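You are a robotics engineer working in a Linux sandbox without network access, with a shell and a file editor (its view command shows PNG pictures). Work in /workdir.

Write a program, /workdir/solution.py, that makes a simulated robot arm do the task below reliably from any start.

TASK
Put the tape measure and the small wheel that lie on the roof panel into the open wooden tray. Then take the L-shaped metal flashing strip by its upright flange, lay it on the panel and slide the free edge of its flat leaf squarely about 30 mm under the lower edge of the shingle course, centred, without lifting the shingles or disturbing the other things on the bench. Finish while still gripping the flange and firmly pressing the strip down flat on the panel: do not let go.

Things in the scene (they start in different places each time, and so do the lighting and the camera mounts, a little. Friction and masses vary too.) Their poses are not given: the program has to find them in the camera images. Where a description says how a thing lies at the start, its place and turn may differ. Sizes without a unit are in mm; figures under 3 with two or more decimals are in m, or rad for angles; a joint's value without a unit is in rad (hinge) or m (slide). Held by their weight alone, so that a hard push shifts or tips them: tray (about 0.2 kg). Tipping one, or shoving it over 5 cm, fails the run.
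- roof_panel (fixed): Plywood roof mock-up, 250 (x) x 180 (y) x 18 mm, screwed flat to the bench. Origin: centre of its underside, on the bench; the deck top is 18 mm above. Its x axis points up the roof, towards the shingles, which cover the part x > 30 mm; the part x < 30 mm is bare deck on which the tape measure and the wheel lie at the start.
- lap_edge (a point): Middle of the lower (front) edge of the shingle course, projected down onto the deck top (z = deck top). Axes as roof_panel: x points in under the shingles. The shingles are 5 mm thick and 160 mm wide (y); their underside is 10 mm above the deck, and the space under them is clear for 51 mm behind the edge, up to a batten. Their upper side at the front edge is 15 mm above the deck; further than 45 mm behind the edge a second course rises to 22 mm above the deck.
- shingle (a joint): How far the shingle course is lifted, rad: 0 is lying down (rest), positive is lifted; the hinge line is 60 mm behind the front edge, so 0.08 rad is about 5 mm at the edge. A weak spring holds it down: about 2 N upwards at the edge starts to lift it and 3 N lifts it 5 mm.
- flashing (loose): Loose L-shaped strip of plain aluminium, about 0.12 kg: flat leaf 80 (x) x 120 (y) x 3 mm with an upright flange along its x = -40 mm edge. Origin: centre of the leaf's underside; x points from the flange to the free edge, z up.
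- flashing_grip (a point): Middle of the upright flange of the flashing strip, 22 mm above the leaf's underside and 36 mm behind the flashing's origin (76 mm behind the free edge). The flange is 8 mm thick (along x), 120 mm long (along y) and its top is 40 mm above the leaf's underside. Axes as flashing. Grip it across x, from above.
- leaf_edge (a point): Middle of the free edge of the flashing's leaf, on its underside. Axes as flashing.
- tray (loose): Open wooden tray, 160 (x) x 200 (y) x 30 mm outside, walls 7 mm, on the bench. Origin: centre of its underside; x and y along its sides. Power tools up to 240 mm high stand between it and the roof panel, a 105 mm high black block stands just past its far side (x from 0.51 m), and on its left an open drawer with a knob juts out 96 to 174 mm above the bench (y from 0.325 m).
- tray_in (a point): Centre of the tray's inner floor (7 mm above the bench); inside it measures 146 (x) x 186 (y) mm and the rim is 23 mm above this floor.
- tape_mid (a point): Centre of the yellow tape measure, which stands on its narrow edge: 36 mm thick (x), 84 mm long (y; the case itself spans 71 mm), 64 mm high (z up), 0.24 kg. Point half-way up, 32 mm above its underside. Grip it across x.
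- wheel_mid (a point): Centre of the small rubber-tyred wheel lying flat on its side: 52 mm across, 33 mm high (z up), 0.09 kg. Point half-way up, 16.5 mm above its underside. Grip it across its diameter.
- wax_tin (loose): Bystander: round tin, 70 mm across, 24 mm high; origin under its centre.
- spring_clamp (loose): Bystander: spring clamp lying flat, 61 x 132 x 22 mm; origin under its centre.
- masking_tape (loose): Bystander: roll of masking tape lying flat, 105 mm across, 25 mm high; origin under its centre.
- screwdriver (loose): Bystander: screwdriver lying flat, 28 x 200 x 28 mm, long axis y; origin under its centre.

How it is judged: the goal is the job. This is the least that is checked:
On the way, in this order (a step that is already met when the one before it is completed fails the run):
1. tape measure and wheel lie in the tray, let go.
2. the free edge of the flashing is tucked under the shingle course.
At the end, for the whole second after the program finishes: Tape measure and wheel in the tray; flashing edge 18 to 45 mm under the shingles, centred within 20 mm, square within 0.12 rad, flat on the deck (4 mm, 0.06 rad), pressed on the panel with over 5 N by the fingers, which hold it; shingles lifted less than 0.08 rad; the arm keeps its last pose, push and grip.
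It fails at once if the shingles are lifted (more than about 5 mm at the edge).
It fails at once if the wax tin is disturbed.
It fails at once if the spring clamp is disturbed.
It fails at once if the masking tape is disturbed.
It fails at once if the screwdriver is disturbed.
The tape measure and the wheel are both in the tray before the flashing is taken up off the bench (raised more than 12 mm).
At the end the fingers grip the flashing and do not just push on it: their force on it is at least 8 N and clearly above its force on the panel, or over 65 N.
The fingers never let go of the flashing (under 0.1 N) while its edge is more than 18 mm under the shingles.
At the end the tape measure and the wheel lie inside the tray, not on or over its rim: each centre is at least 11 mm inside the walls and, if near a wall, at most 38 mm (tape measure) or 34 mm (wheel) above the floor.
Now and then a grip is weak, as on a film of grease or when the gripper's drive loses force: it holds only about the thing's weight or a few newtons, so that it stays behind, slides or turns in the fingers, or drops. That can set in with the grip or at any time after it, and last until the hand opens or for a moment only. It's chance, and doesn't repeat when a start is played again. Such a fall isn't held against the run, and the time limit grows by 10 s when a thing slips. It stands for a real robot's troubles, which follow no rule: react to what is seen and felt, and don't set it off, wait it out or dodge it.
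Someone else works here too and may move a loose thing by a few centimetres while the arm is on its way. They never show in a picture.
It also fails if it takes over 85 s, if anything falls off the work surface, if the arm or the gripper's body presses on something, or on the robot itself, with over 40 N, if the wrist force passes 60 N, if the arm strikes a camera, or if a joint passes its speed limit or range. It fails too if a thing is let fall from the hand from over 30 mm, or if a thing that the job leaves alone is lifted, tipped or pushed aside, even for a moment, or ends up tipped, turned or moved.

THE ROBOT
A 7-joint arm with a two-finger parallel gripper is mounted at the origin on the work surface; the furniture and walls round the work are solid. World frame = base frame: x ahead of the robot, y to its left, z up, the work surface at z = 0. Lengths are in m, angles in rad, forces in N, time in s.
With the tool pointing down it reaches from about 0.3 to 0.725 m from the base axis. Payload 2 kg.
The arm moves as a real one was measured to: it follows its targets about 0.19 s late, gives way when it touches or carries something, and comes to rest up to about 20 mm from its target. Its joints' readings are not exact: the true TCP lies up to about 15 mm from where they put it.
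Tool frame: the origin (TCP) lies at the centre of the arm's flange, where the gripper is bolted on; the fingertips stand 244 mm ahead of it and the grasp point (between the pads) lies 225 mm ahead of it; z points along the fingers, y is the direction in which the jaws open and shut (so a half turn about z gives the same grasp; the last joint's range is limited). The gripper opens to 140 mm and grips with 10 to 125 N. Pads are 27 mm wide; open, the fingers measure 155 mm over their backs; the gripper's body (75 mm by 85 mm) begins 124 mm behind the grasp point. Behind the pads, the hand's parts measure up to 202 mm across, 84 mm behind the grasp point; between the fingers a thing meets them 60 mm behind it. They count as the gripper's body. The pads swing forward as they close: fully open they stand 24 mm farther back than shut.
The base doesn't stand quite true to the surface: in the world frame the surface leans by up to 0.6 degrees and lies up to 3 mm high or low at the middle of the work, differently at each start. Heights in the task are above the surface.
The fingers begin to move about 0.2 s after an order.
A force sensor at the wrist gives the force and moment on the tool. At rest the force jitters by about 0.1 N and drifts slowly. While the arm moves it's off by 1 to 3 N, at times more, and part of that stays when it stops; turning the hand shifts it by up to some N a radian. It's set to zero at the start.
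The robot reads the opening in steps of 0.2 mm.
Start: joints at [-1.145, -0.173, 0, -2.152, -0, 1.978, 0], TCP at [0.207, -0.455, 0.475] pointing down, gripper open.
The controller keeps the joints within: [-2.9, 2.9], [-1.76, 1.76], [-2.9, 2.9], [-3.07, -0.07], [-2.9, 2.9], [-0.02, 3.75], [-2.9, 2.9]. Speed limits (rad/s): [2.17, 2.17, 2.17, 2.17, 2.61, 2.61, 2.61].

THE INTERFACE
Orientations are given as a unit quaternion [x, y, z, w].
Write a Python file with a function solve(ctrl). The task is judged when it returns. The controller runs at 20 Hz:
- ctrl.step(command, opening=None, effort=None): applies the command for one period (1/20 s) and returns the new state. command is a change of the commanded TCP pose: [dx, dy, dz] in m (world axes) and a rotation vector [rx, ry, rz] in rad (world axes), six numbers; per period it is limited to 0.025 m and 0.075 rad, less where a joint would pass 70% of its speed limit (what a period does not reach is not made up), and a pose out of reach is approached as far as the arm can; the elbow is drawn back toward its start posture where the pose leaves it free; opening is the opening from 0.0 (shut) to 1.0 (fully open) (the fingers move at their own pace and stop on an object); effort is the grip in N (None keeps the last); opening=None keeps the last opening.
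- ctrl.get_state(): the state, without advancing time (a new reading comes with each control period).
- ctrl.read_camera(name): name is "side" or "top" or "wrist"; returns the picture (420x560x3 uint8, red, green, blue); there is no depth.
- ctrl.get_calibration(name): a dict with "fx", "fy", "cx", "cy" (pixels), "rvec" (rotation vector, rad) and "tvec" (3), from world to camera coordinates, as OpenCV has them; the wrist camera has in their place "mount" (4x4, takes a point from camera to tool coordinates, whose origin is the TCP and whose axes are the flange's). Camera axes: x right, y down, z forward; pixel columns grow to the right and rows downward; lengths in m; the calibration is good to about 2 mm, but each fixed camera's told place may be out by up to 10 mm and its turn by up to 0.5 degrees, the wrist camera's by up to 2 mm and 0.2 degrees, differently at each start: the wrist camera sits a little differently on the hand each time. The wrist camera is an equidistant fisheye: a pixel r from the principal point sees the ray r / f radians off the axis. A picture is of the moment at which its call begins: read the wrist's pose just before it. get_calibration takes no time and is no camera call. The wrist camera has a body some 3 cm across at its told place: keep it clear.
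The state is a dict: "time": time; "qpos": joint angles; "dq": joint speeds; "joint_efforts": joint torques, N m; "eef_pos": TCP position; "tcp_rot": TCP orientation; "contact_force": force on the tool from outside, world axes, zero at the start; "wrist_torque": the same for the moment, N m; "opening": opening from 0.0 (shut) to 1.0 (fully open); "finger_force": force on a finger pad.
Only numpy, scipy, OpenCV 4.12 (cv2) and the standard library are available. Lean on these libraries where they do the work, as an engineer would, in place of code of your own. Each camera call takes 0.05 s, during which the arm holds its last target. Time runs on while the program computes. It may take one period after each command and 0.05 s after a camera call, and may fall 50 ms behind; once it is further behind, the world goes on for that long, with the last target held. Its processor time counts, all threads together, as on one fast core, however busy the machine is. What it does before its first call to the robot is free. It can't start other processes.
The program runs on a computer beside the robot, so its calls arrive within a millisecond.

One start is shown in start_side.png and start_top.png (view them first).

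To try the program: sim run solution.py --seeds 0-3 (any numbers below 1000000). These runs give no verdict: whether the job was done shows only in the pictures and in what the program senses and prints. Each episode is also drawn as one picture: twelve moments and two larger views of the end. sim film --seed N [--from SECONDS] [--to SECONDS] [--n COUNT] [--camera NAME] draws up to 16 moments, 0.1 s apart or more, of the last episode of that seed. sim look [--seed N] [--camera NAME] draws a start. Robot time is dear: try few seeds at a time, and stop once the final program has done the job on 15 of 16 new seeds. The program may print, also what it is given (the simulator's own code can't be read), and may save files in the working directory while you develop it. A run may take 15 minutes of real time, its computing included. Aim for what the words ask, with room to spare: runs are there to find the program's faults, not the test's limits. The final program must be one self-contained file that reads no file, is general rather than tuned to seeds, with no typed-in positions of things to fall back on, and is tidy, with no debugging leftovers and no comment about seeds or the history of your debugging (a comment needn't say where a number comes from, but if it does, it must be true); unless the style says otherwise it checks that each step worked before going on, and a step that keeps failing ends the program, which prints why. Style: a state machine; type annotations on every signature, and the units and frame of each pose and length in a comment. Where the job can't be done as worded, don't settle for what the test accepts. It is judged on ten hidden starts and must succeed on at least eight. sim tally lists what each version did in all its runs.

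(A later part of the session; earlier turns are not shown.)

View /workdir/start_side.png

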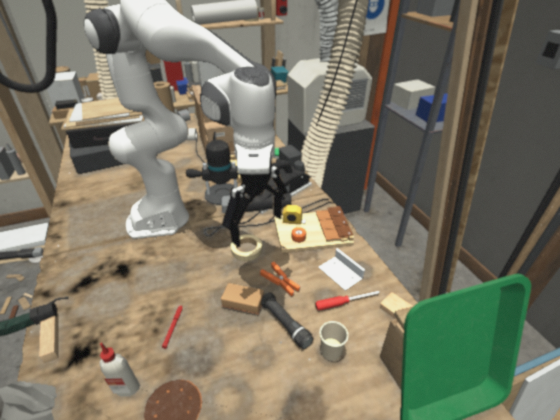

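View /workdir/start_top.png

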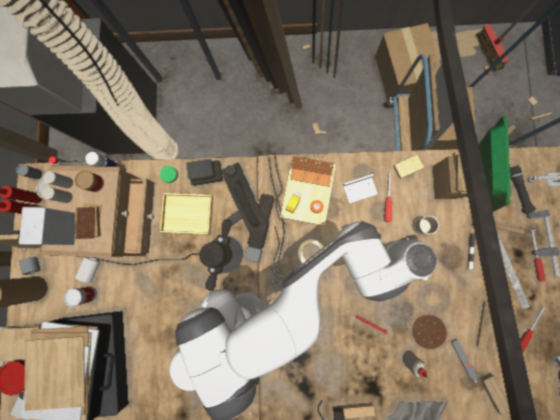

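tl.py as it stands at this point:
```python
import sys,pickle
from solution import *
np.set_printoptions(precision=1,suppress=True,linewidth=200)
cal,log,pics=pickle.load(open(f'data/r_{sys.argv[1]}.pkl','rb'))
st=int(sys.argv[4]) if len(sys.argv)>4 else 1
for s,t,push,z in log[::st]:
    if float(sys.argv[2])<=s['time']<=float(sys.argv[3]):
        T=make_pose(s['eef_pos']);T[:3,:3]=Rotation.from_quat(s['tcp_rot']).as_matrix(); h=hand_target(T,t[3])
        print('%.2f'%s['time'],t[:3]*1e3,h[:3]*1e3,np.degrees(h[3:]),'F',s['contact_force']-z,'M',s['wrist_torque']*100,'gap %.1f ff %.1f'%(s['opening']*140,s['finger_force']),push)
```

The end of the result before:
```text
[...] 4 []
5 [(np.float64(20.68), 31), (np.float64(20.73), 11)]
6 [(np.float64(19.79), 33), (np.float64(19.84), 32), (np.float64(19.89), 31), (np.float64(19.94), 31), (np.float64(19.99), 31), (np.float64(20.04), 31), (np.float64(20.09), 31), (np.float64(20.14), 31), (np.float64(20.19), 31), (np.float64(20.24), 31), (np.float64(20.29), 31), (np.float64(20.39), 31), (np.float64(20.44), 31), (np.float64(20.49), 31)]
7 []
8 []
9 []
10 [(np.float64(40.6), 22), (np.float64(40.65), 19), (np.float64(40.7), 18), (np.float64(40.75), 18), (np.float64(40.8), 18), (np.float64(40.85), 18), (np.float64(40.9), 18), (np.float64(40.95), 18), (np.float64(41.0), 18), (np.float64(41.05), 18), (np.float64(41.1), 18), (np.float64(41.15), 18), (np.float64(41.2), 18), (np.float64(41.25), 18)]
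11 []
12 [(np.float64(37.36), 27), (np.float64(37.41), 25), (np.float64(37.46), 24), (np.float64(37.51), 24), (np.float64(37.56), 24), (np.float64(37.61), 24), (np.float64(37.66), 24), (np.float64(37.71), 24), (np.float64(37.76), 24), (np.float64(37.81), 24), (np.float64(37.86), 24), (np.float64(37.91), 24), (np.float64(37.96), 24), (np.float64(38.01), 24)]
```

```bash
cd /workdir; for k in 17 19; do sed -n '/!!/,$p' data/r_$k.txt| grep -v "tray \|panel "| cut -c1-140|head -125; echo; done; python3 tl.py 6 19.5 23 3
```

View /workdir/pics/film_23_14.png

```text
9.37 !! the tape measure slipped
9.37 == seek_item tape measure
10.77 look 5 here [ 416.9 -274.7  307.9] [-46.5   0.2   0.1] err [-1.   1.  -2.1] F [ 0.3 -0.2  0.1] gap 140.0 ff 0
10.87     tape measure0 [ 298.1 -353.    17.3] 46.6 n[0. 0.] q0.67 s1.00
10.93     tape measure1 [ 303.  -346.2   27.5] 48.6 n[-0. -0.] q0.49 s1.00
10.93     tape measure0 [ 297.5 -354.1   13.7] 46.2 n[0. 0.] q0.66 s1.00
11.02     tape measure1 [ 300.4 -351.3   14.1] 48.8 n[-0. -0.] q0.44 s1.00
11.02     tape measure0 [ 296.9 -356.8    6. ] 48.3 n[0. 0.] q0.64 s1.00
11.02 == next_item tape measure
11.02 == grasp_item tape measure
12.82 look 6 here [ 296.  -354.5  160.3] [-41.7  -0.   -0.3] err [-0.9  2.3  3.2] F [ 0.4 -0.1 -0.2] gap 67.0 ff 0
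12.82     tape measure0 [ 301.1 -356.2   14.7] 52.9 n[0. 0.] q0.88 s1.00
12.89     tape measure1 [ 290.4 -367.2   31.6] -127.3 n[ 0. -0.] q0.56 s1.00
12.89     tape measure0 [ 303.3 -358.5    6. ] 53.1 n[-0. -0.] q0.80 s1.00
15.89    descend -> False z 37.2 goal 37.0 F [ 0.1 -0.   0. ]
16.44    grip -> True
16.49 look 7 here [ 303.9 -358.9   37.3] [-36.9  -0.   -0.1] err [ 0.7 -0.4  0.2] F [-0.5  0.3  2.4] gap 32.8 ff 59
16.49     tape measure0 [ 300.5 -355.1   19.5] 53.3 n[ 3.8 -2.7] q0.83 s0.45
16.49 == carry_item tape measure
17.14 look 8 here [ 305.2 -359.2   63.6] [-36.9  -0.2  -0.5] err [ 2.  -0.7 -8.4] F [-0.1 -0.1 -2.2] gap 32.8 ff 59
17.14     tape measure0 [ 302.1 -355.2   46.1] 54.0 n[ 3.2 -2.4] q0.83 s0.45
17.14    slipped -> False
20.34 == place_item tape measure
20.59 look 9 here [403.2 184.1 248.6] [-1.2  0.1  0.9] err [-0.9  0.2 -1.4] F [ 0.9 -1.  -3.6] gap 32.8 ff 59
20.59     tape measure0 [398.4 185.1 232. ] 89.2 n[2.5 0.1] q0.80 s0.42
21.95 look 10 here [391.6 163.4  74.3] [-5.4  0.1  0.7] err [-2.8 -1.3 -4.4] F [ 0.5 -0.6 -3.4] gap 32.8 ff 59
21.95     tape measure0 [386.6 164.9  56.1] 85.2 n[ 6.1 -0.1] q0.82 s0.50
22.85    set_down -> True z 43.9 goal 34.6 F [-1.5 -0.5  9.1]
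24.20 look 11 here [400.  168.1 182.9] [-5.9 -0.3 -1.1] err [  6.    0.8 -11. ] F [0.3 0.5 5.6] gap 52.9 ff 0
24.27     tape measure0 [390.5 167.2  21.9] 84.4 n[0. 0.] q0.87 s1.00
24.32     tape measure1 [390.5 182.1  39.3] 84.0 n[0. 0.] q0.56 s0.94
24.32     tape measure0 [393.6 166.5  13. ] 84.8 n[0. 0.] q0.81 s1.00
24.32 == next_item tape measure
24.32 == grasp_item wheel
27.17 look 12 here [ 442.4 -190.1  106.4] [-23.2  -0.2   0.1] err [-1.   0.4  2.4] F [-0.4  0.5  3.6] gap 86.0 ff 0
27.17     wheel0 [ 445.2 -187.4   25.1] -1.9 n[ 0. -0.] q0.98 s1.00
27.17     wheel1 [ 446.4 -188.2   16.5] 147.1 n[ 0. -0.] q0.54 s1.00
27.17     wheel0 [ 445.5 -187.5   24. ] -3.0 n[ 0. -0.] q0.98 s1.00
28.32    descend -> False z 49.2 goal 51.0 F [-0.1 -0.5 -0.4]
28.87    grip -> True
28.92 look 13 here [ 446.6 -188.4   50.6] [-22.9   0.   -0.1] err [ 1.1 -0.8 -0.4] F [-0.1 -0.6 -1.3] gap 47.4 ff 60
28.92     wheel0 [ 445.8 -187.    29.3] 67.1 n[-2.9  1.2] q0.98 s0.62
28.92 == carry_item wheel
29.57 look 14 here [ 449.5 -186.    83.1] [-22.9   0.4  -0.9] err [ 4.1  1.5 -3. ] F [-0.1 -0.2 -0.8] gap 47.4 ff 60
29.57     wheel0 [ 449.1 -184.5   61.8] 67.2 n[-3.6  0.7] q0.98 s0.61
29.57    slipped -> False
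32.77 == place_item wheel
33.02 look 15 here [397.1 242.  246.7] [85.  0.  1.] err [-1.4  1.4 -3.3] F [ 1.7 -0.3 -2.2] gap 47.4 ff 60
33.02     wheel0 [395.7 241.2 224.9] 175.0 n[ 0.7 -3.8] q0.98 s0.61
33.09     tape measure0 [386.7 166.1  33.4] 84.7 n[-0.  0.] q0.93 s1.00
33.09     tape measure1 [385.1 150.9  50.9] -94.9 n[-0. -0.] q0.52 s1.00
34.34 look 16 here [396.8 236.9  81.5] [85.2 -0.2  0.6] err [-1.7 -1.  -2.7] F [ 1.6 -0.4 -2.5] gap 47.4 ff 60
34.34     wheel0 [395.5 236.   61.1] 175.2 n[ 0.1 -5.7] q0.98 s0.61
34.42     tape measure0 [389.2 168.8  18.6] 85.0 n[-0.  0.] q0.78 s1.00
34.48     tape measure0 [383.  169.3  18.7] 85.1 n[-0.  0.] q0.76 s1.00
34.55     tape measure1 [382.1 182.7  13. ] 84.4 n[0. 0.] q0.49 s0.88
34.60     tape measure1 [386.2 184.9  50.9] 84.6 n[-0.  0.] q0.63 s0.81
34.60     tape measure0 [390.5 168.6  13. ] 84.8 n[ 0. -0.] q0.67 s1.00
35.75    set_down -> True z 39.4 goal 35.7 F [-1.2 -0.5  6.5]
37.10 look 17 here [402.1 243.1 179.3] [84.4 -0.  -1.2] err [  5.6   1.2 -10.1] F [-0.4  0.6  4. ] gap 67.5 ff 0
37.17     tape measure0 [385.3 167.9  28.7] 85.1 n[-0.  0.] q0.83 s1.00
37.23     tape measure1 [383.9 152.5  51.7] -94.5 n[-0. -0.] q0.52 s1.00
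37.23     wheel0 [397.1 238.7  12.9] -0.6 n[-0.  0.] q0.99 s1.00
37.27     wheel1 [397.4 239.6   4.6] 83.5 n[0. 0.] q0.54 s1.00
37.27     wheel0 [397.1 238.7  13. ] -0.9 n[-0.  0.] q0.99 s1.00
37.27 == next_item wheel
37.27 == seek_strip 
42.23 look 18 here [ 455.9 -538.5  176.2] [-91.6  -0.1   0.1] err [ 2.5 -4.1  0.2] F [-1.8  1.8  1.8] gap 70.0 ff 0
42.30     strip [ 452.  -500.1    6. ] -176.9 n[0. 0.] q0.85 s1.00
42.30     strip [ 451.6 -500.2    6. ] -176.9 n[0.5 0.5] q0.90 s1.00
42.30     strip [ 457.4 -500.5    6. ] 2.9 n[0.5 0.5] q0.60 s1.00
42.30     strip [ 451.6 -500.3   10.7] -176.9 n[0.5 0.5] q0.98 s1.00
42.30 == grasp_strip 
43.75 look 19 here [ 487.6 -495.9   92.2] [-86.8  -0.5   0.5] err [-0.2  2.2 -1.2] F [-1.4  1.6  2.6] gap 44.0 ff 0
43.83     strip [ 452.8 -498.7    6. ] -176.9 n[ 0. -0.] q0.88 s0.89
43.83     strip [ 452.8 -498.7    6. ] -177.0 n[0.5 0.5] q0.88 s0.89
43.83     strip [ 452.9 -498.7    6. ] 3.1 n[0.5 0.5] q0.58 s0.74
43.83     strip [ 453.1 -498.5   10.4] -177.0 n[0.5 0.5] q0.97 s0.89
45.17    descend -> False z 38.3 goal 38.1 F [-0.1 -0.6 -0.2]
45.98    grip -> True
46.02 look 20 here [ 490.1 -496.9   38.5] [-87.   -0.5   0.4] err [ 0.8 -0.5  0.4] F [-0.2 -0.3 -0.3] gap 4.6 ff 89
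46.02     strip [ 454.7 -497.7    9.7] -177.1 n[0.4 0.6] q0.98 s0.48
46.02 == carry_strip 
46.58 look 21 here [ 492.8 -499.9   49.4] [-87.   -1.1  -0.1] err [  3.5  -3.4 -10.7] F [ 0.  -0.7 -1.6] gap 4.6 ff 88
46.58     strip [ 457.7 -501.    20.3] -177.0 n[-0.1  1.8] q0.99 s0.49
46.58    slipped -> False
49.23 !! the strip fell on the way
49.23 == seek_strip 
50.48 look 22 here [ 481.  -389.4  165.2] [9.3 0.1 0.4] err [  0.3  -2.9 -10.8] F [ 0.7 -2.8 -0.9] gap 70.0 ff 0
50.56     strip [ 450.9 -419.5    6. ] -118.7 n[ 0. -0.] q0.59 s1.00
50.56     strip [ 450.6 -419.9    6. ] -118.7 n[0.5 0.5] q0.59 s1.00
50.56     strip [ 446.9 -426.5    6.1] 61.3 n[0.5 0.5] q0.57 s1.00
50.56     strip [ 450.2 -420.9   19.3] -118.6 n[0.5 0.5] q0.61 s1.00
50.56     strip [ 445.6 -429.4   25.4] -118.5 n[ 8.9 16.3] q0.94 s1.00
50.56     strip [ 445.7 -429.1   26.7] -118.2 n[ 9.4 14.7] q0.93 s1.00
50.56     strip [ 446.1 -428.5   28.9] -117.9 n[ 9.3 12.2] q0.88 s1.00
50.56     strip [ 445.4 -429.9   24.4] -118.6 n[ 9.6 18.1] q0.96 s1.00
50.56     strip [ 451.5 -418.5   29.9] 61.1 n[-3.1 -8.1] q0.82 s1.00
50.56     strip [ 451.6 -418.5   29.8] 61.4 n[-4.3 -7.6] q0.81 s1.00
50.61     strip [ 445.8 -429.1   25.6] 61.3 n[ 9.3 16.3] q0.67 s1.00
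50.61     strip [ 452.4 -416.8   21. ] 61.2 n[ -8.6 -16.4] q0.82 s1.00
50.61 == grasp_strip 
52.46 look 23 here [ 467.5 -391.6   91. ] [-28.6 -18.4   9.6] err [ 1.3 -0.  -1.6] F [-0.  -0.6 -0.3] gap 44.0 ff 0
52.57     strip [ 454.3 -421.6    6. ] 61.6 n[-0.  0.] q0.53 s0.72
52.57     strip [ 454.3 -421.8    6. ] 61.4 n[0.5 0.5] q0.53 s0.72
52.57     strip [ 450.4 -429.1    6.1] -118.2 n[0.5 0.5] q0.56 s0.62
52.57     strip [ 452.5 -423.1   24.2] -118.1 n[0.5 0.5] q0.63 s0.60
52.57     strip [ 453.4 -423.8    3.5] 63.3 n[-10.7 -15.7] q0.75 s0.69
52.57     strip [ 451.3 -427.2   16.5] 61.9 n[ 8.2 26.3] q0.78 s0.70
52.62     strip [ 451.2 -426.5   19.4] 61.1 n[10.4 26.9] q0.80 s0.71
52.62     strip [ 458.3 -411.8   26. ] 64.2 n[-15.  -23.9] q0.80 s0.67
52.62     strip [ 450.6 -426.6   25.5] -118.7 n[ 9.9 18.8] q0.99 s0.60
52.62     strip [ 451.7 -423.    30.6] -118.8 n[11.9 13.2] q0.94 s0.56
52.62     strip [ 451.9 -422.1   32.1] -118.7 n[10.8 10.5] q0.87 s0.57
52.62     strip [ 450.7 -426.3   25.9] -118.7 n[10.3 18.5] q0.99 s0.59
53.97    descend -> False z 37.9 goal 38.1 F [ 0.4  0.2 -0. ]
54.92    grip -> True
54.97 look 24 here [ 471.9 -389.9   37.9] [-28.6 -19.7  10.2] err [ 0.4 -1.9 -0.2] F [-0.3 -0.1  0. ] gap 4.6 ff 88
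54.97     strip [ 450.1 -427.4   24.2] -118.9 n[ 9.8 19.3] q0.98 s0.48
54.97 == carry_strip 
56.62    set_down -> True z 31.8 goal 38.1 F [-0.5 -0.5  5.5]
57.17 !! the strip slipped while being lifted
57.17 == grasp_strip 
58.62 look 25 here [ 461.7 -381.    84.3] [-28.8 -19.   10.6] err [-4.2  5.4 -1.1] F [-0.1 -0.4  0.5] gap 44.0 ff 0
58.68     strip [ 450. -418.    6.] 61.3 n[-0.  0.] q0.54 s0.67

9.01 !! the tape measure slipped
9.01 == grasp_item tape measure
10.56 look 4 here [ 435.9 -193.6  134.6] [-44.    0.1   0.6] err [-4.3  1.7 -1.9] F [ 0.1  0.2 -0.1] gap 67.0 ff 0
10.56     tape measure0 [ 435.7 -198.4   23.3] 45.6 n[ 0. -0.] q0.93 s0.89
10.68     tape measure1 [ 444.  -188.3   37.4] 45.3 n[ 0. -0.] q0.54 s0.86
10.68     tape measure0 [ 436.  -199.    21.5] 45.7 n[-0. -0.] q0.93 s0.89
12.22    descend -> False z 51.7 goal 52.5 F [-0.1 -0.4 -0.1]
12.78    grip -> True
12.82 look 5 here [ 437.6 -199.1   52.2] [-44.3   0.1  -0.1] err [ 1.6 -0.1 -0.3] F [-0.4  0.   1.8] gap 32.8 ff 59
12.82     tape measure0 [ 433.9 -197.3   23.6] 46.2 n[ 2.6 -2.5] q0.95 s0.50
12.82 == carry_item tape measure
13.47 look 6 here [ 436.9 -199.1   81.9] [-44.3  -0.1  -0.5] err [ 0.9 -0.1 -5.7] F [-0.  -0.2 -2.3] gap 32.8 ff 59
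13.47     tape measure0 [ 433.4 -197.4   53.1] 46.1 n[ 2.5 -2.5] q0.96 s0.50
13.47    slipped -> False
15.93 == place_item tape measure
16.18 look 7 here [405.7 171.7 246.9] [-0.6  0.5  1.3] err [-0.4  1.1 -3.1] F [-0.7 -0.4 -3.7] gap 32.8 ff 59
16.18     tape measure0 [401.3 170.3 218.1] 89.6 n[ 5.1 -0.4] q0.94 s0.36
17.48 look 8 here [414.6 178.9  87.6] [-4.  -0.   0.7] err [-2.2 -0.5 -2.1] F [-1.1 -0.8 -3.5] gap 32.8 ff 59
17.48     tape measure0 [410.1 177.7  60.1] 86.2 n[ 5.1 -0.1] q0.94 s0.48
18.68    set_down -> True z 43.1 goal 40.8 F [-1.1 -0.3  6.1]
20.02 look 9 here [420.2 183.9 182.8] [-4.6 -0.3 -1.2] err [  5.6   0.6 -10.3] F [0.5 0.6 5.5] gap 52.9 ff 0
20.08     tape measure0 [413.5 177.   11.5] 84.9 n[-0. -0.] q0.92 s1.00
20.17     tape measure1 [411.5 162.4  24.9] -94.9 n[ 0. -0.] q0.51 s1.00
20.17     tape measure0 [413.7 176.9  10.5] 84.9 n[-0. -0.] q0.92 s1.00
20.17 == next_item tape measure
20.17 == grasp_item wheel
23.37 look 10 here [ 402.9 -277.5  102.6] [-12.   -0.1   0.4] err [-1.3  1.2  1. ] F [0.6 1.1 2.6] gap 86.0 ff 0
23.37     wheel0 [ 408.  -276.    21.3] -3.7 n[0. 0.] q0.98 s1.00
23.43     wheel1 [ 409.1 -276.4   13.3] 169.4 n[ 0. -0.] q0.53 s1.00
23.43     wheel0 [ 407.9 -276.    21.5] -5.3 n[0. 0.] q0.98 s1.00
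24.53    descend -> False z 46.5 goal 48.5 F [ 0.1 -0.5  0.3]
25.08    grip -> True
25.13 look 11 here [ 409.3 -276.8   48. ] [-11.7   0.   -0.2] err [ 1.4 -0.9 -0.5] F [ 0.2 -0.5  0.2] gap 48.1 ff 60
25.13     wheel0 [ 407.7 -278.8   25.8] 78.3 n[-2.7  0.5] q0.97 s0.62
25.13 == carry_item wheel
25.78 look 12 here [ 411.7 -275.3   81. ] [-11.2   0.2  -1. ] err [ 3.8  0.7 -2.5] F [ 0.1 -0.6 -0. ] gap 48.1 ff 60
25.78     wheel0 [ 410.4 -277.1   58.2] 78.8 n[-2.5  0.1] q0.98 s0.62
25.78    slipped -> False
27.73 !! the wheel slipped
27.73 == seek_item wheel
28.83 look 13 here [ 407.5 -276.8  310.9] [-11.7  -0.2   0.1] err [-0.4 -0.8  0.9] F [-0.1 -0.3  0.9] gap 140.0 ff 0
28.98     wheel0 [ 518.2 -207.5   20.9] 60.2 n[-0.  0.] q0.98 s1.00
29.06     wheel1 [ 517.4 -207.9   16.8] 171.5 n[ 0. -0.] q0.69 s1.00
29.06     wheel0 [ 517.7 -207.6   22.2] 0.5 n[-0. -0.] q0.98 s1.00
29.06     wheel1 [ 517.5 -207.6   16.6] 5.9 n[0. 0.] q0.70 s1.00
29.06     wheel0 [ 517.9 -207.6   21.5] 1.4 n[-0.  0.] q0.98 s1.00
29.12     tape measure0 [416.3 177.3  -5.7] 85.5 n[-0. -0.] q0.94 s1.00
29.18     tape measure1 [417.7 189.2  -1.5] 85.1 n[-0.  0.] q0.91 s1.00
29.18     tape measure0 [414.2 163.8  10.5] 88.0 n[ 0. -0.] q0.78 s1.00
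29.18 == next_item wheel
29.18 == grasp_item wheel
31.13 look 14 here [ 518.1 -206.2  103.9] [-44.5   0.4  -0.2] err [0.2 1.4 2.4] F [ 0.6 -0.3  1.1] gap 86.0 ff 0
31.13     wheel0 [ 517.  -201.1   22.5] -4.2 n[-0.  0.] q0.99 s1.00
31.18     wheel1 [ 517.5 -201.9   14.1] 126.6 n[ 0. -0.] q0.53 s1.00
31.18     wheel0 [ 517.1 -201.3   21.5] -6.8 n[-0. -0.] q0.98 s1.00
32.28    descend -> False z 46.4 goal 48.5 F [ 0.2 -0.2 -0.5]
32.83    grip -> True
32.88 look 15 here [ 518.4 -202.3   48.4] [-43.8  -0.2  -0.1] err [ 1.2 -1.  -0.1] F [-0.3  0.3 -1. ] gap 47.7 ff 61
32.88     wheel0 [ 515.3 -202.6   27.7] 46.3 n[-1.8  1.7] q0.97 s0.62
32.88 == carry_item wheel
33.53 look 16 here [ 520.1 -204.    81.6] [-43.8  -0.6  -0.6] err [ 3.  -2.6 -2. ] F [ 0.3  0.1 -0. ] gap 47.7 ff 61
33.53     wheel0 [ 517.4 -204.7   60.6] 46.4 n[-3.   2.8] q0.97 s0.64
33.53    slipped -> False
37.18 == place_item wheel
37.43 look 17 here [404.7 238.3 245.8] [85.9  0.2  1.1] err [-0.7  1.9 -4.2] F [-0.8 -1.3 -2.6] gap 47.7 ff 61
37.43     wheel0 [406.6 236.4 225. ] 176.0 n[ 1.  -2.7] q0.98 s0.64
37.48     tape measure0 [416.2 179.7   7.9] 85.3 n[0. 0.] q0.82 s1.00
37.48     tape measure1 [415.3 166.3  14.8] -94.5 n[-0. -0.] q0.55 s1.00
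37.48     tape measure0 [416.1 179.5  10.5] 85.1 n[ 0. -0.] q0.82 s1.00
38.73 look 18 here [401.7 244.8  78. ] [86.1 -0.2  0.6] err [-1.7 -1.3 -2.2] F [-1.  -1.5 -2.7] gap 47.7 ff 61
38.73     wheel0 [403.9 242.8  56.5] 176.3 n[ 0.6 -2.2] q0.98 s0.64
38.81     tape measure0 [414.5 182.1  16.7] 85.2 n[ 0. -0.] q0.78 s1.00
38.86     tape measure1 [415.5 196.4  21.6] 85.2 n[0. 0.] q0.65 s0.80
38.86     tape measure0 [414.5 182.9  10.5] 85.4 n[ 0. -0.] q0.74 s1.00
39.71    set_down -> True z 38.3 goal 32.9 F [0.1 0.2 5.7]
41.06 look 19 here [412.2 253.2 178.8] [85.3 -0.  -1.3] err [ 5.3  0.9 -9.6] F [1.6 0.7 4.2] gap 67.7 ff 0
41.13     tape measure0 [414.5 181.6  11.9] 85.1 n[ 0. -0.] q0.82 s1.00
41.13     tape measure1 [413.4 167.5  20.5] -94.6 n[-0. -0.] q0.54 s1.00
41.18     tape measure0 [414.6 181.8  10.5] 85.4 n[ 0. -0.] q0.80 s1.00
41.18     wheel0 [411.4 249.9  12.4] -0.1 n[-0. -0.] q0.99 s1.00
41.18     wheel1 [411.5 250.5   5.7] 87.3 n[-0.  0.] q0.55 s1.00
41.18     wheel0 [411.6 250.2  10.5] 0.3 n[0. 0.] q0.98 s1.00
41.18 == next_item wheel
41.18 == seek_strip 
45.83 look 20 here [ 495.1 -552.6  171. ] [-75.3  -0.1   0.1] err [ 2.7 -5.5 -2.5] F [1.3 1.  1. ] gap 70.0 ff 0
45.89     strip [ 477.4 -515.1    3.5] -168.7 n[0. 0.] q0.85 s1.00
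45.89     strip [ 477.5 -515.1    3.5] -168.8 n[-0.2  0.3] q0.84 s1.00
45.89     strip [ 483.3 -515.4    3.5] 11.0 n[-0.2  0.3] q0.57 s1.00
45.89     strip [ 477.5 -515.3    9.5] -168.9 n[-0.2  0.3] q0.98 s1.00
45.89 == grasp_strip 
47.44 look 21 here [ 512.1 -505.6   94. ] [-78.7  -0.4  -0.4] err [-0.5  2.6  1.4] F [1.4 1.4 2.6] gap 44.0 ff 0
47.44     strip [ 477.4 -513.3    3.5] -168.6 n[ 0. -0.] q0.92 s0.90
47.44     strip [ 477.4 -513.3    3.5] -168.6 n[-0.2  0.3] q0.92 s0.90
47.49     strip [ 477.5 -513.2    3.5] 11.4 n[-0.2  0.3] q0.58 s0.74
47.49     strip [ 477.7 -513.1    7. ] -168.6 n[-0.2  0.3] q0.97 s0.91
48.89    descend -> False z 34.7 goal 35.1 F [ 0.2 -0.2 -0.3]
49.69    grip -> True
49.74 look 22 here [ 513.8 -506.4   35. ] [-78.6  -0.4  -0.3] err [ 1.  -0.6 -0.1] F [ 0.2 -0.2  0. ] gap 4.6 ff 89
49.74     strip [ 475.9 -512.6    6.1] -168.7 n[-0.3  0.5] q0.99 s0.47
49.74 == carry_strip 
50.29 look 23 here [ 516.7 -509.7   48.5] [-78.6  -1.   -1. ] err [ 3.8 -3.9 -8.7] F [-0.1 -0.2 -1.7] gap 4.6 ff 88
50.29     strip [ 479.2 -516.1   19.2] -168.5 n[-1.2  2.2] q0.99 s0.47
50.29    slipped -> False
53.59 !! the strip fell on the way
53.59 == seek_strip 
54.84 look 24 here [ 468.4 -263.5  164.8] [55.8  0.8 -0. ] err [ 1.5  0.1 -8.7] F [-0.6 -1.1 -0.9] gap 70.0 ff 0
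54.92     strip [ 445.3 -325.6   21.5] -57.3 n[-0.  0.] q0.55 s1.00
54.92     strip [ 445.5 -325.9   21.5] -57.3 n[-0.2  0.3] q0.56 s1.00
54.92     strip [ 449.5 -325.2   21.5] 121.4 n[-0.2  0.3] q0.53 s1.00
54.92     strip [ 446.7 -325.8   38.3] -57.2 n[-0.2  0.3] q0.65 s1.00
54.92     strip [ 449.5 -330.7   34.6] -58.4 n[-10.1   5.4] q0.96 s1.00
54.92     strip [ 449.7 -330.5   35. ] -58.2 n[-8.2  6.3] q0.94 s1.00
54.92     strip [ 449.5 -330.5   35.1] -58.2 n[-8.9  5.7] q0.95 s1.00
54.92     strip [ 449.7 -330.8   34.3] -58.3 n[-9.5  6.1] q0.95 s1.00
54.92     strip [ 446.1 -324.1   34.9] 122.2 n[-2.3 -0.2] q0.82 s1.00
54.92     strip [ 445.4 -324.5   34.4] 122.6 n[-5.9 -2.7] q0.81 s1.00
54.92     strip [ 445.9 -324.3   36.4] 122.3 n[-3.7 -0.1] q0.82 s1.00
54.98     strip [ 446.1 -324.    34.3] 122.3 n[-2.5 -0.9] q0.81 s1.00
54.98 == grasp_strip 
56.58 look 25 here [ 424.8 -298.   110.3] [ 31.9  -5.7 -10.3] err [-1.2 -0.1 -0.5] F [-0.8 -0.5 -0.5] gap 44.0 ff 0
56.63     strip [ 452.1 -330.1   21.5] -58.4 n[-0.  0.] q0.65 s0.85
56.63     strip [ 452.1 -330.1   21.5] -58.4 n[-0.2  0.3] q0.66 s0.85
56.63     strip [ 452.4 -330.    21.5] 121.9 n[-0.2  0.3] q0.50 s0.75
56.63     strip [ 447.4 -327.9   42.7] -58.4 n[-0.2  0.3] q0.86 s0.81
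56.63     strip [ 450.3 -329.    34.4] -58.3 n[-11.1   5.9] q0.99 s0.81

19.59 [ 403.  -311.2   51.6] [ 404.5 -312.5   50.9] [ 7.2  0.  -0.2] F [-0.3  0.1 -0.1] M [-5.4 11.2 -5.2] gap 48.1 ff 59.6 None
19.79 [ 403.  -311.2   57.5] [ 405.6 -310.9   50.7] [ 7.4  0.2 -0.3] F [ 0.1 -0.   0.4] M [-10.8   4.7  -4.6] gap 49.5 ff 32.7 None
19.94 [ 403.  -311.2   78. ] [ 406.3 -311.    51.7] [ 7.3  0.2 -0.4] F [-0.4  0.1 -0.9] M [-9.6 10.3 -5.2] gap 49.5 ff 31.4 None
20.09 [ 403.  -311.2   86.6] [ 406.7 -311.8   62.6] [ 7.6  0.  -0.7] F [-0.1 -0.1 -0.8] M [-10.2   7.7  -5.9] gap 49.5 ff 31.4 None
20.24 [ 403.  -311.2   86.6] [ 405.8 -311.2   81.3] [ 8.   0.1 -0.9] F [0.  0.  1.1] M [-10.3   7.3  -5.5] gap 49.5 ff 31.4 None
20.44 [ 403.  -311.2   92.7] [ 404.1 -310.7   93.1] [ 8.2  0.1 -0.9] F [-0.2  0.2  1. ] M [-10.8   7.6  -5.2] gap 49.5 ff 31.4 None
20.59 [ 403.  -311.2  119.7] [ 402.3 -309.7   92.9] [ 7.9  0.2 -0.5] F [-0.4  0.1 -0.3] M [-12.3   9.7  -4.4] gap 49.5 ff 31.4 None
20.74 [ 403.  -311.2  152.6] [ 402.4 -309.2  102.7] [7.8 0.4 0.3] F [-0.2  0.  -2.1] M [-9.9  7.  -5.1] gap 49.5 ff 31.4 None
20.89 [ 403.  -311.2  171. ] [ 406.9 -311.7  134.7] [7.7 0.4 0.1] F [-0.1 -0.1 -0.1] M [-12.9  -2.6  -6. ] gap 49.5 ff 31.4 None
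21.04 [ 403.  -311.2  177.7] [ 408.2 -313.5  170.8] [ 7.5 -0.  -0.7] F [ 0.  -1.3  2. ] M [-14.7  -2.   -5.4] gap 49.5 ff 31.4 None
21.19 [ 403.  -311.2  206.7] [ 402.8 -311.3  185.9] [ 7.4 -0.1 -0.7] F [-0.6 -0.2  0.2] M [-11.5   9.2  -5.3] gap 49.5 ff 31.4 None
21.34 [ 403.  -311.2  249. ] [ 398.9 -308.   194.7] [7.5 0.4 0.2] F [-0.9  0.7 -1.9] M [-8.9 12.2 -4.4] gap 49.5 ff 31.4 None
21.49 [ 403.  -310.4  288.1] [ 403.  -309.3  224.8] [7.6 0.5 0.5] F [ 0.1  0.3 -1.9] M [-14.1   1.   -6.5] gap 49.5 ff 31.4 None
21.64 [ 403.1 -299.6  308.8] [ 407.3 -312.   274.5] [ 7.6  0.1 -0.2] F [ 0.4 -0.8  1.2] M [-23.4  -4.8  -5.5] gap 49.5 ff 31.4 None
21.79 [ 403.1 -276.8  310. ] [ 405.4 -304.7  312.2] [ 8.2 -0.3 -0.8] F [-0.1 -0.9  3.4] M [-22.7   8.1  -6.3] gap 49.5 ff 31.4 None
21.94 [ 403.2 -243.   310. ] [ 404.1 -285.2  318.9] [10.  -0.1 -0.3] F [-0.5 -0.   2.2] M [-21.5  12.2  -6.5] gap 49.5 ff 31.4 None
22.09 [ 403.3 -199.6  310. ] [ 405.9 -255.4  308.5] [14.6  0.2  1. ] F [-0.5 -1.4 -0.6] M [-26.   -1.3  -7.5] gap 49.5 ff 31.4 None
22.24 [ 403.4 -148.5  310. ] [ 407.2 -215.7  303.2] [21.2  0.   1.8] F [-0.2 -1.3 -1. ] M [-25.3  -8.8  -7.4] gap 49.5 ff 31.4 None
22.39 [403.6 -92.1 310. ] [ 408.4 -165.9  310.1] [28.6 -0.6  0.9] F [ 0.3 -1.5 -1. ] M [-22.3  -7.8  -8.7] gap 49.5 ff 31.4 None
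22.54 [403.7 -32.7 310. ] [ 405.  -106.1  317.4] [36.7 -0.5 -0.2] F [-1.  -0.2  1.2] M [-13.2   2.4 -10.1] gap 49.5 ff 31.4 None
22.69 [403.9  27.  310. ] [399.3 -46.7 314.9] [45.3 -0.4 -0.4] F [-1.2  0.4 -0.4] M [-9.8  4.8 -9. ] gap 49.5 ff 31.4 None
22.84 [404.   84.4 310. ] [395.9   9.3 308.2] [54.  -0.3  0.2] F [ 0.  -0.3 -1.2] M [-13.6   0.6 -10.4] gap 49.5 ff 31.4 None
22.99 [404.1 137.  310. ] [392.3  63.3 305.3] [62.4 -0.4  0.5] F [-0.8 -0.3  0.1] M [-14.6  -2.2 -10.9] gap 49.5 ff 31.4 None
```

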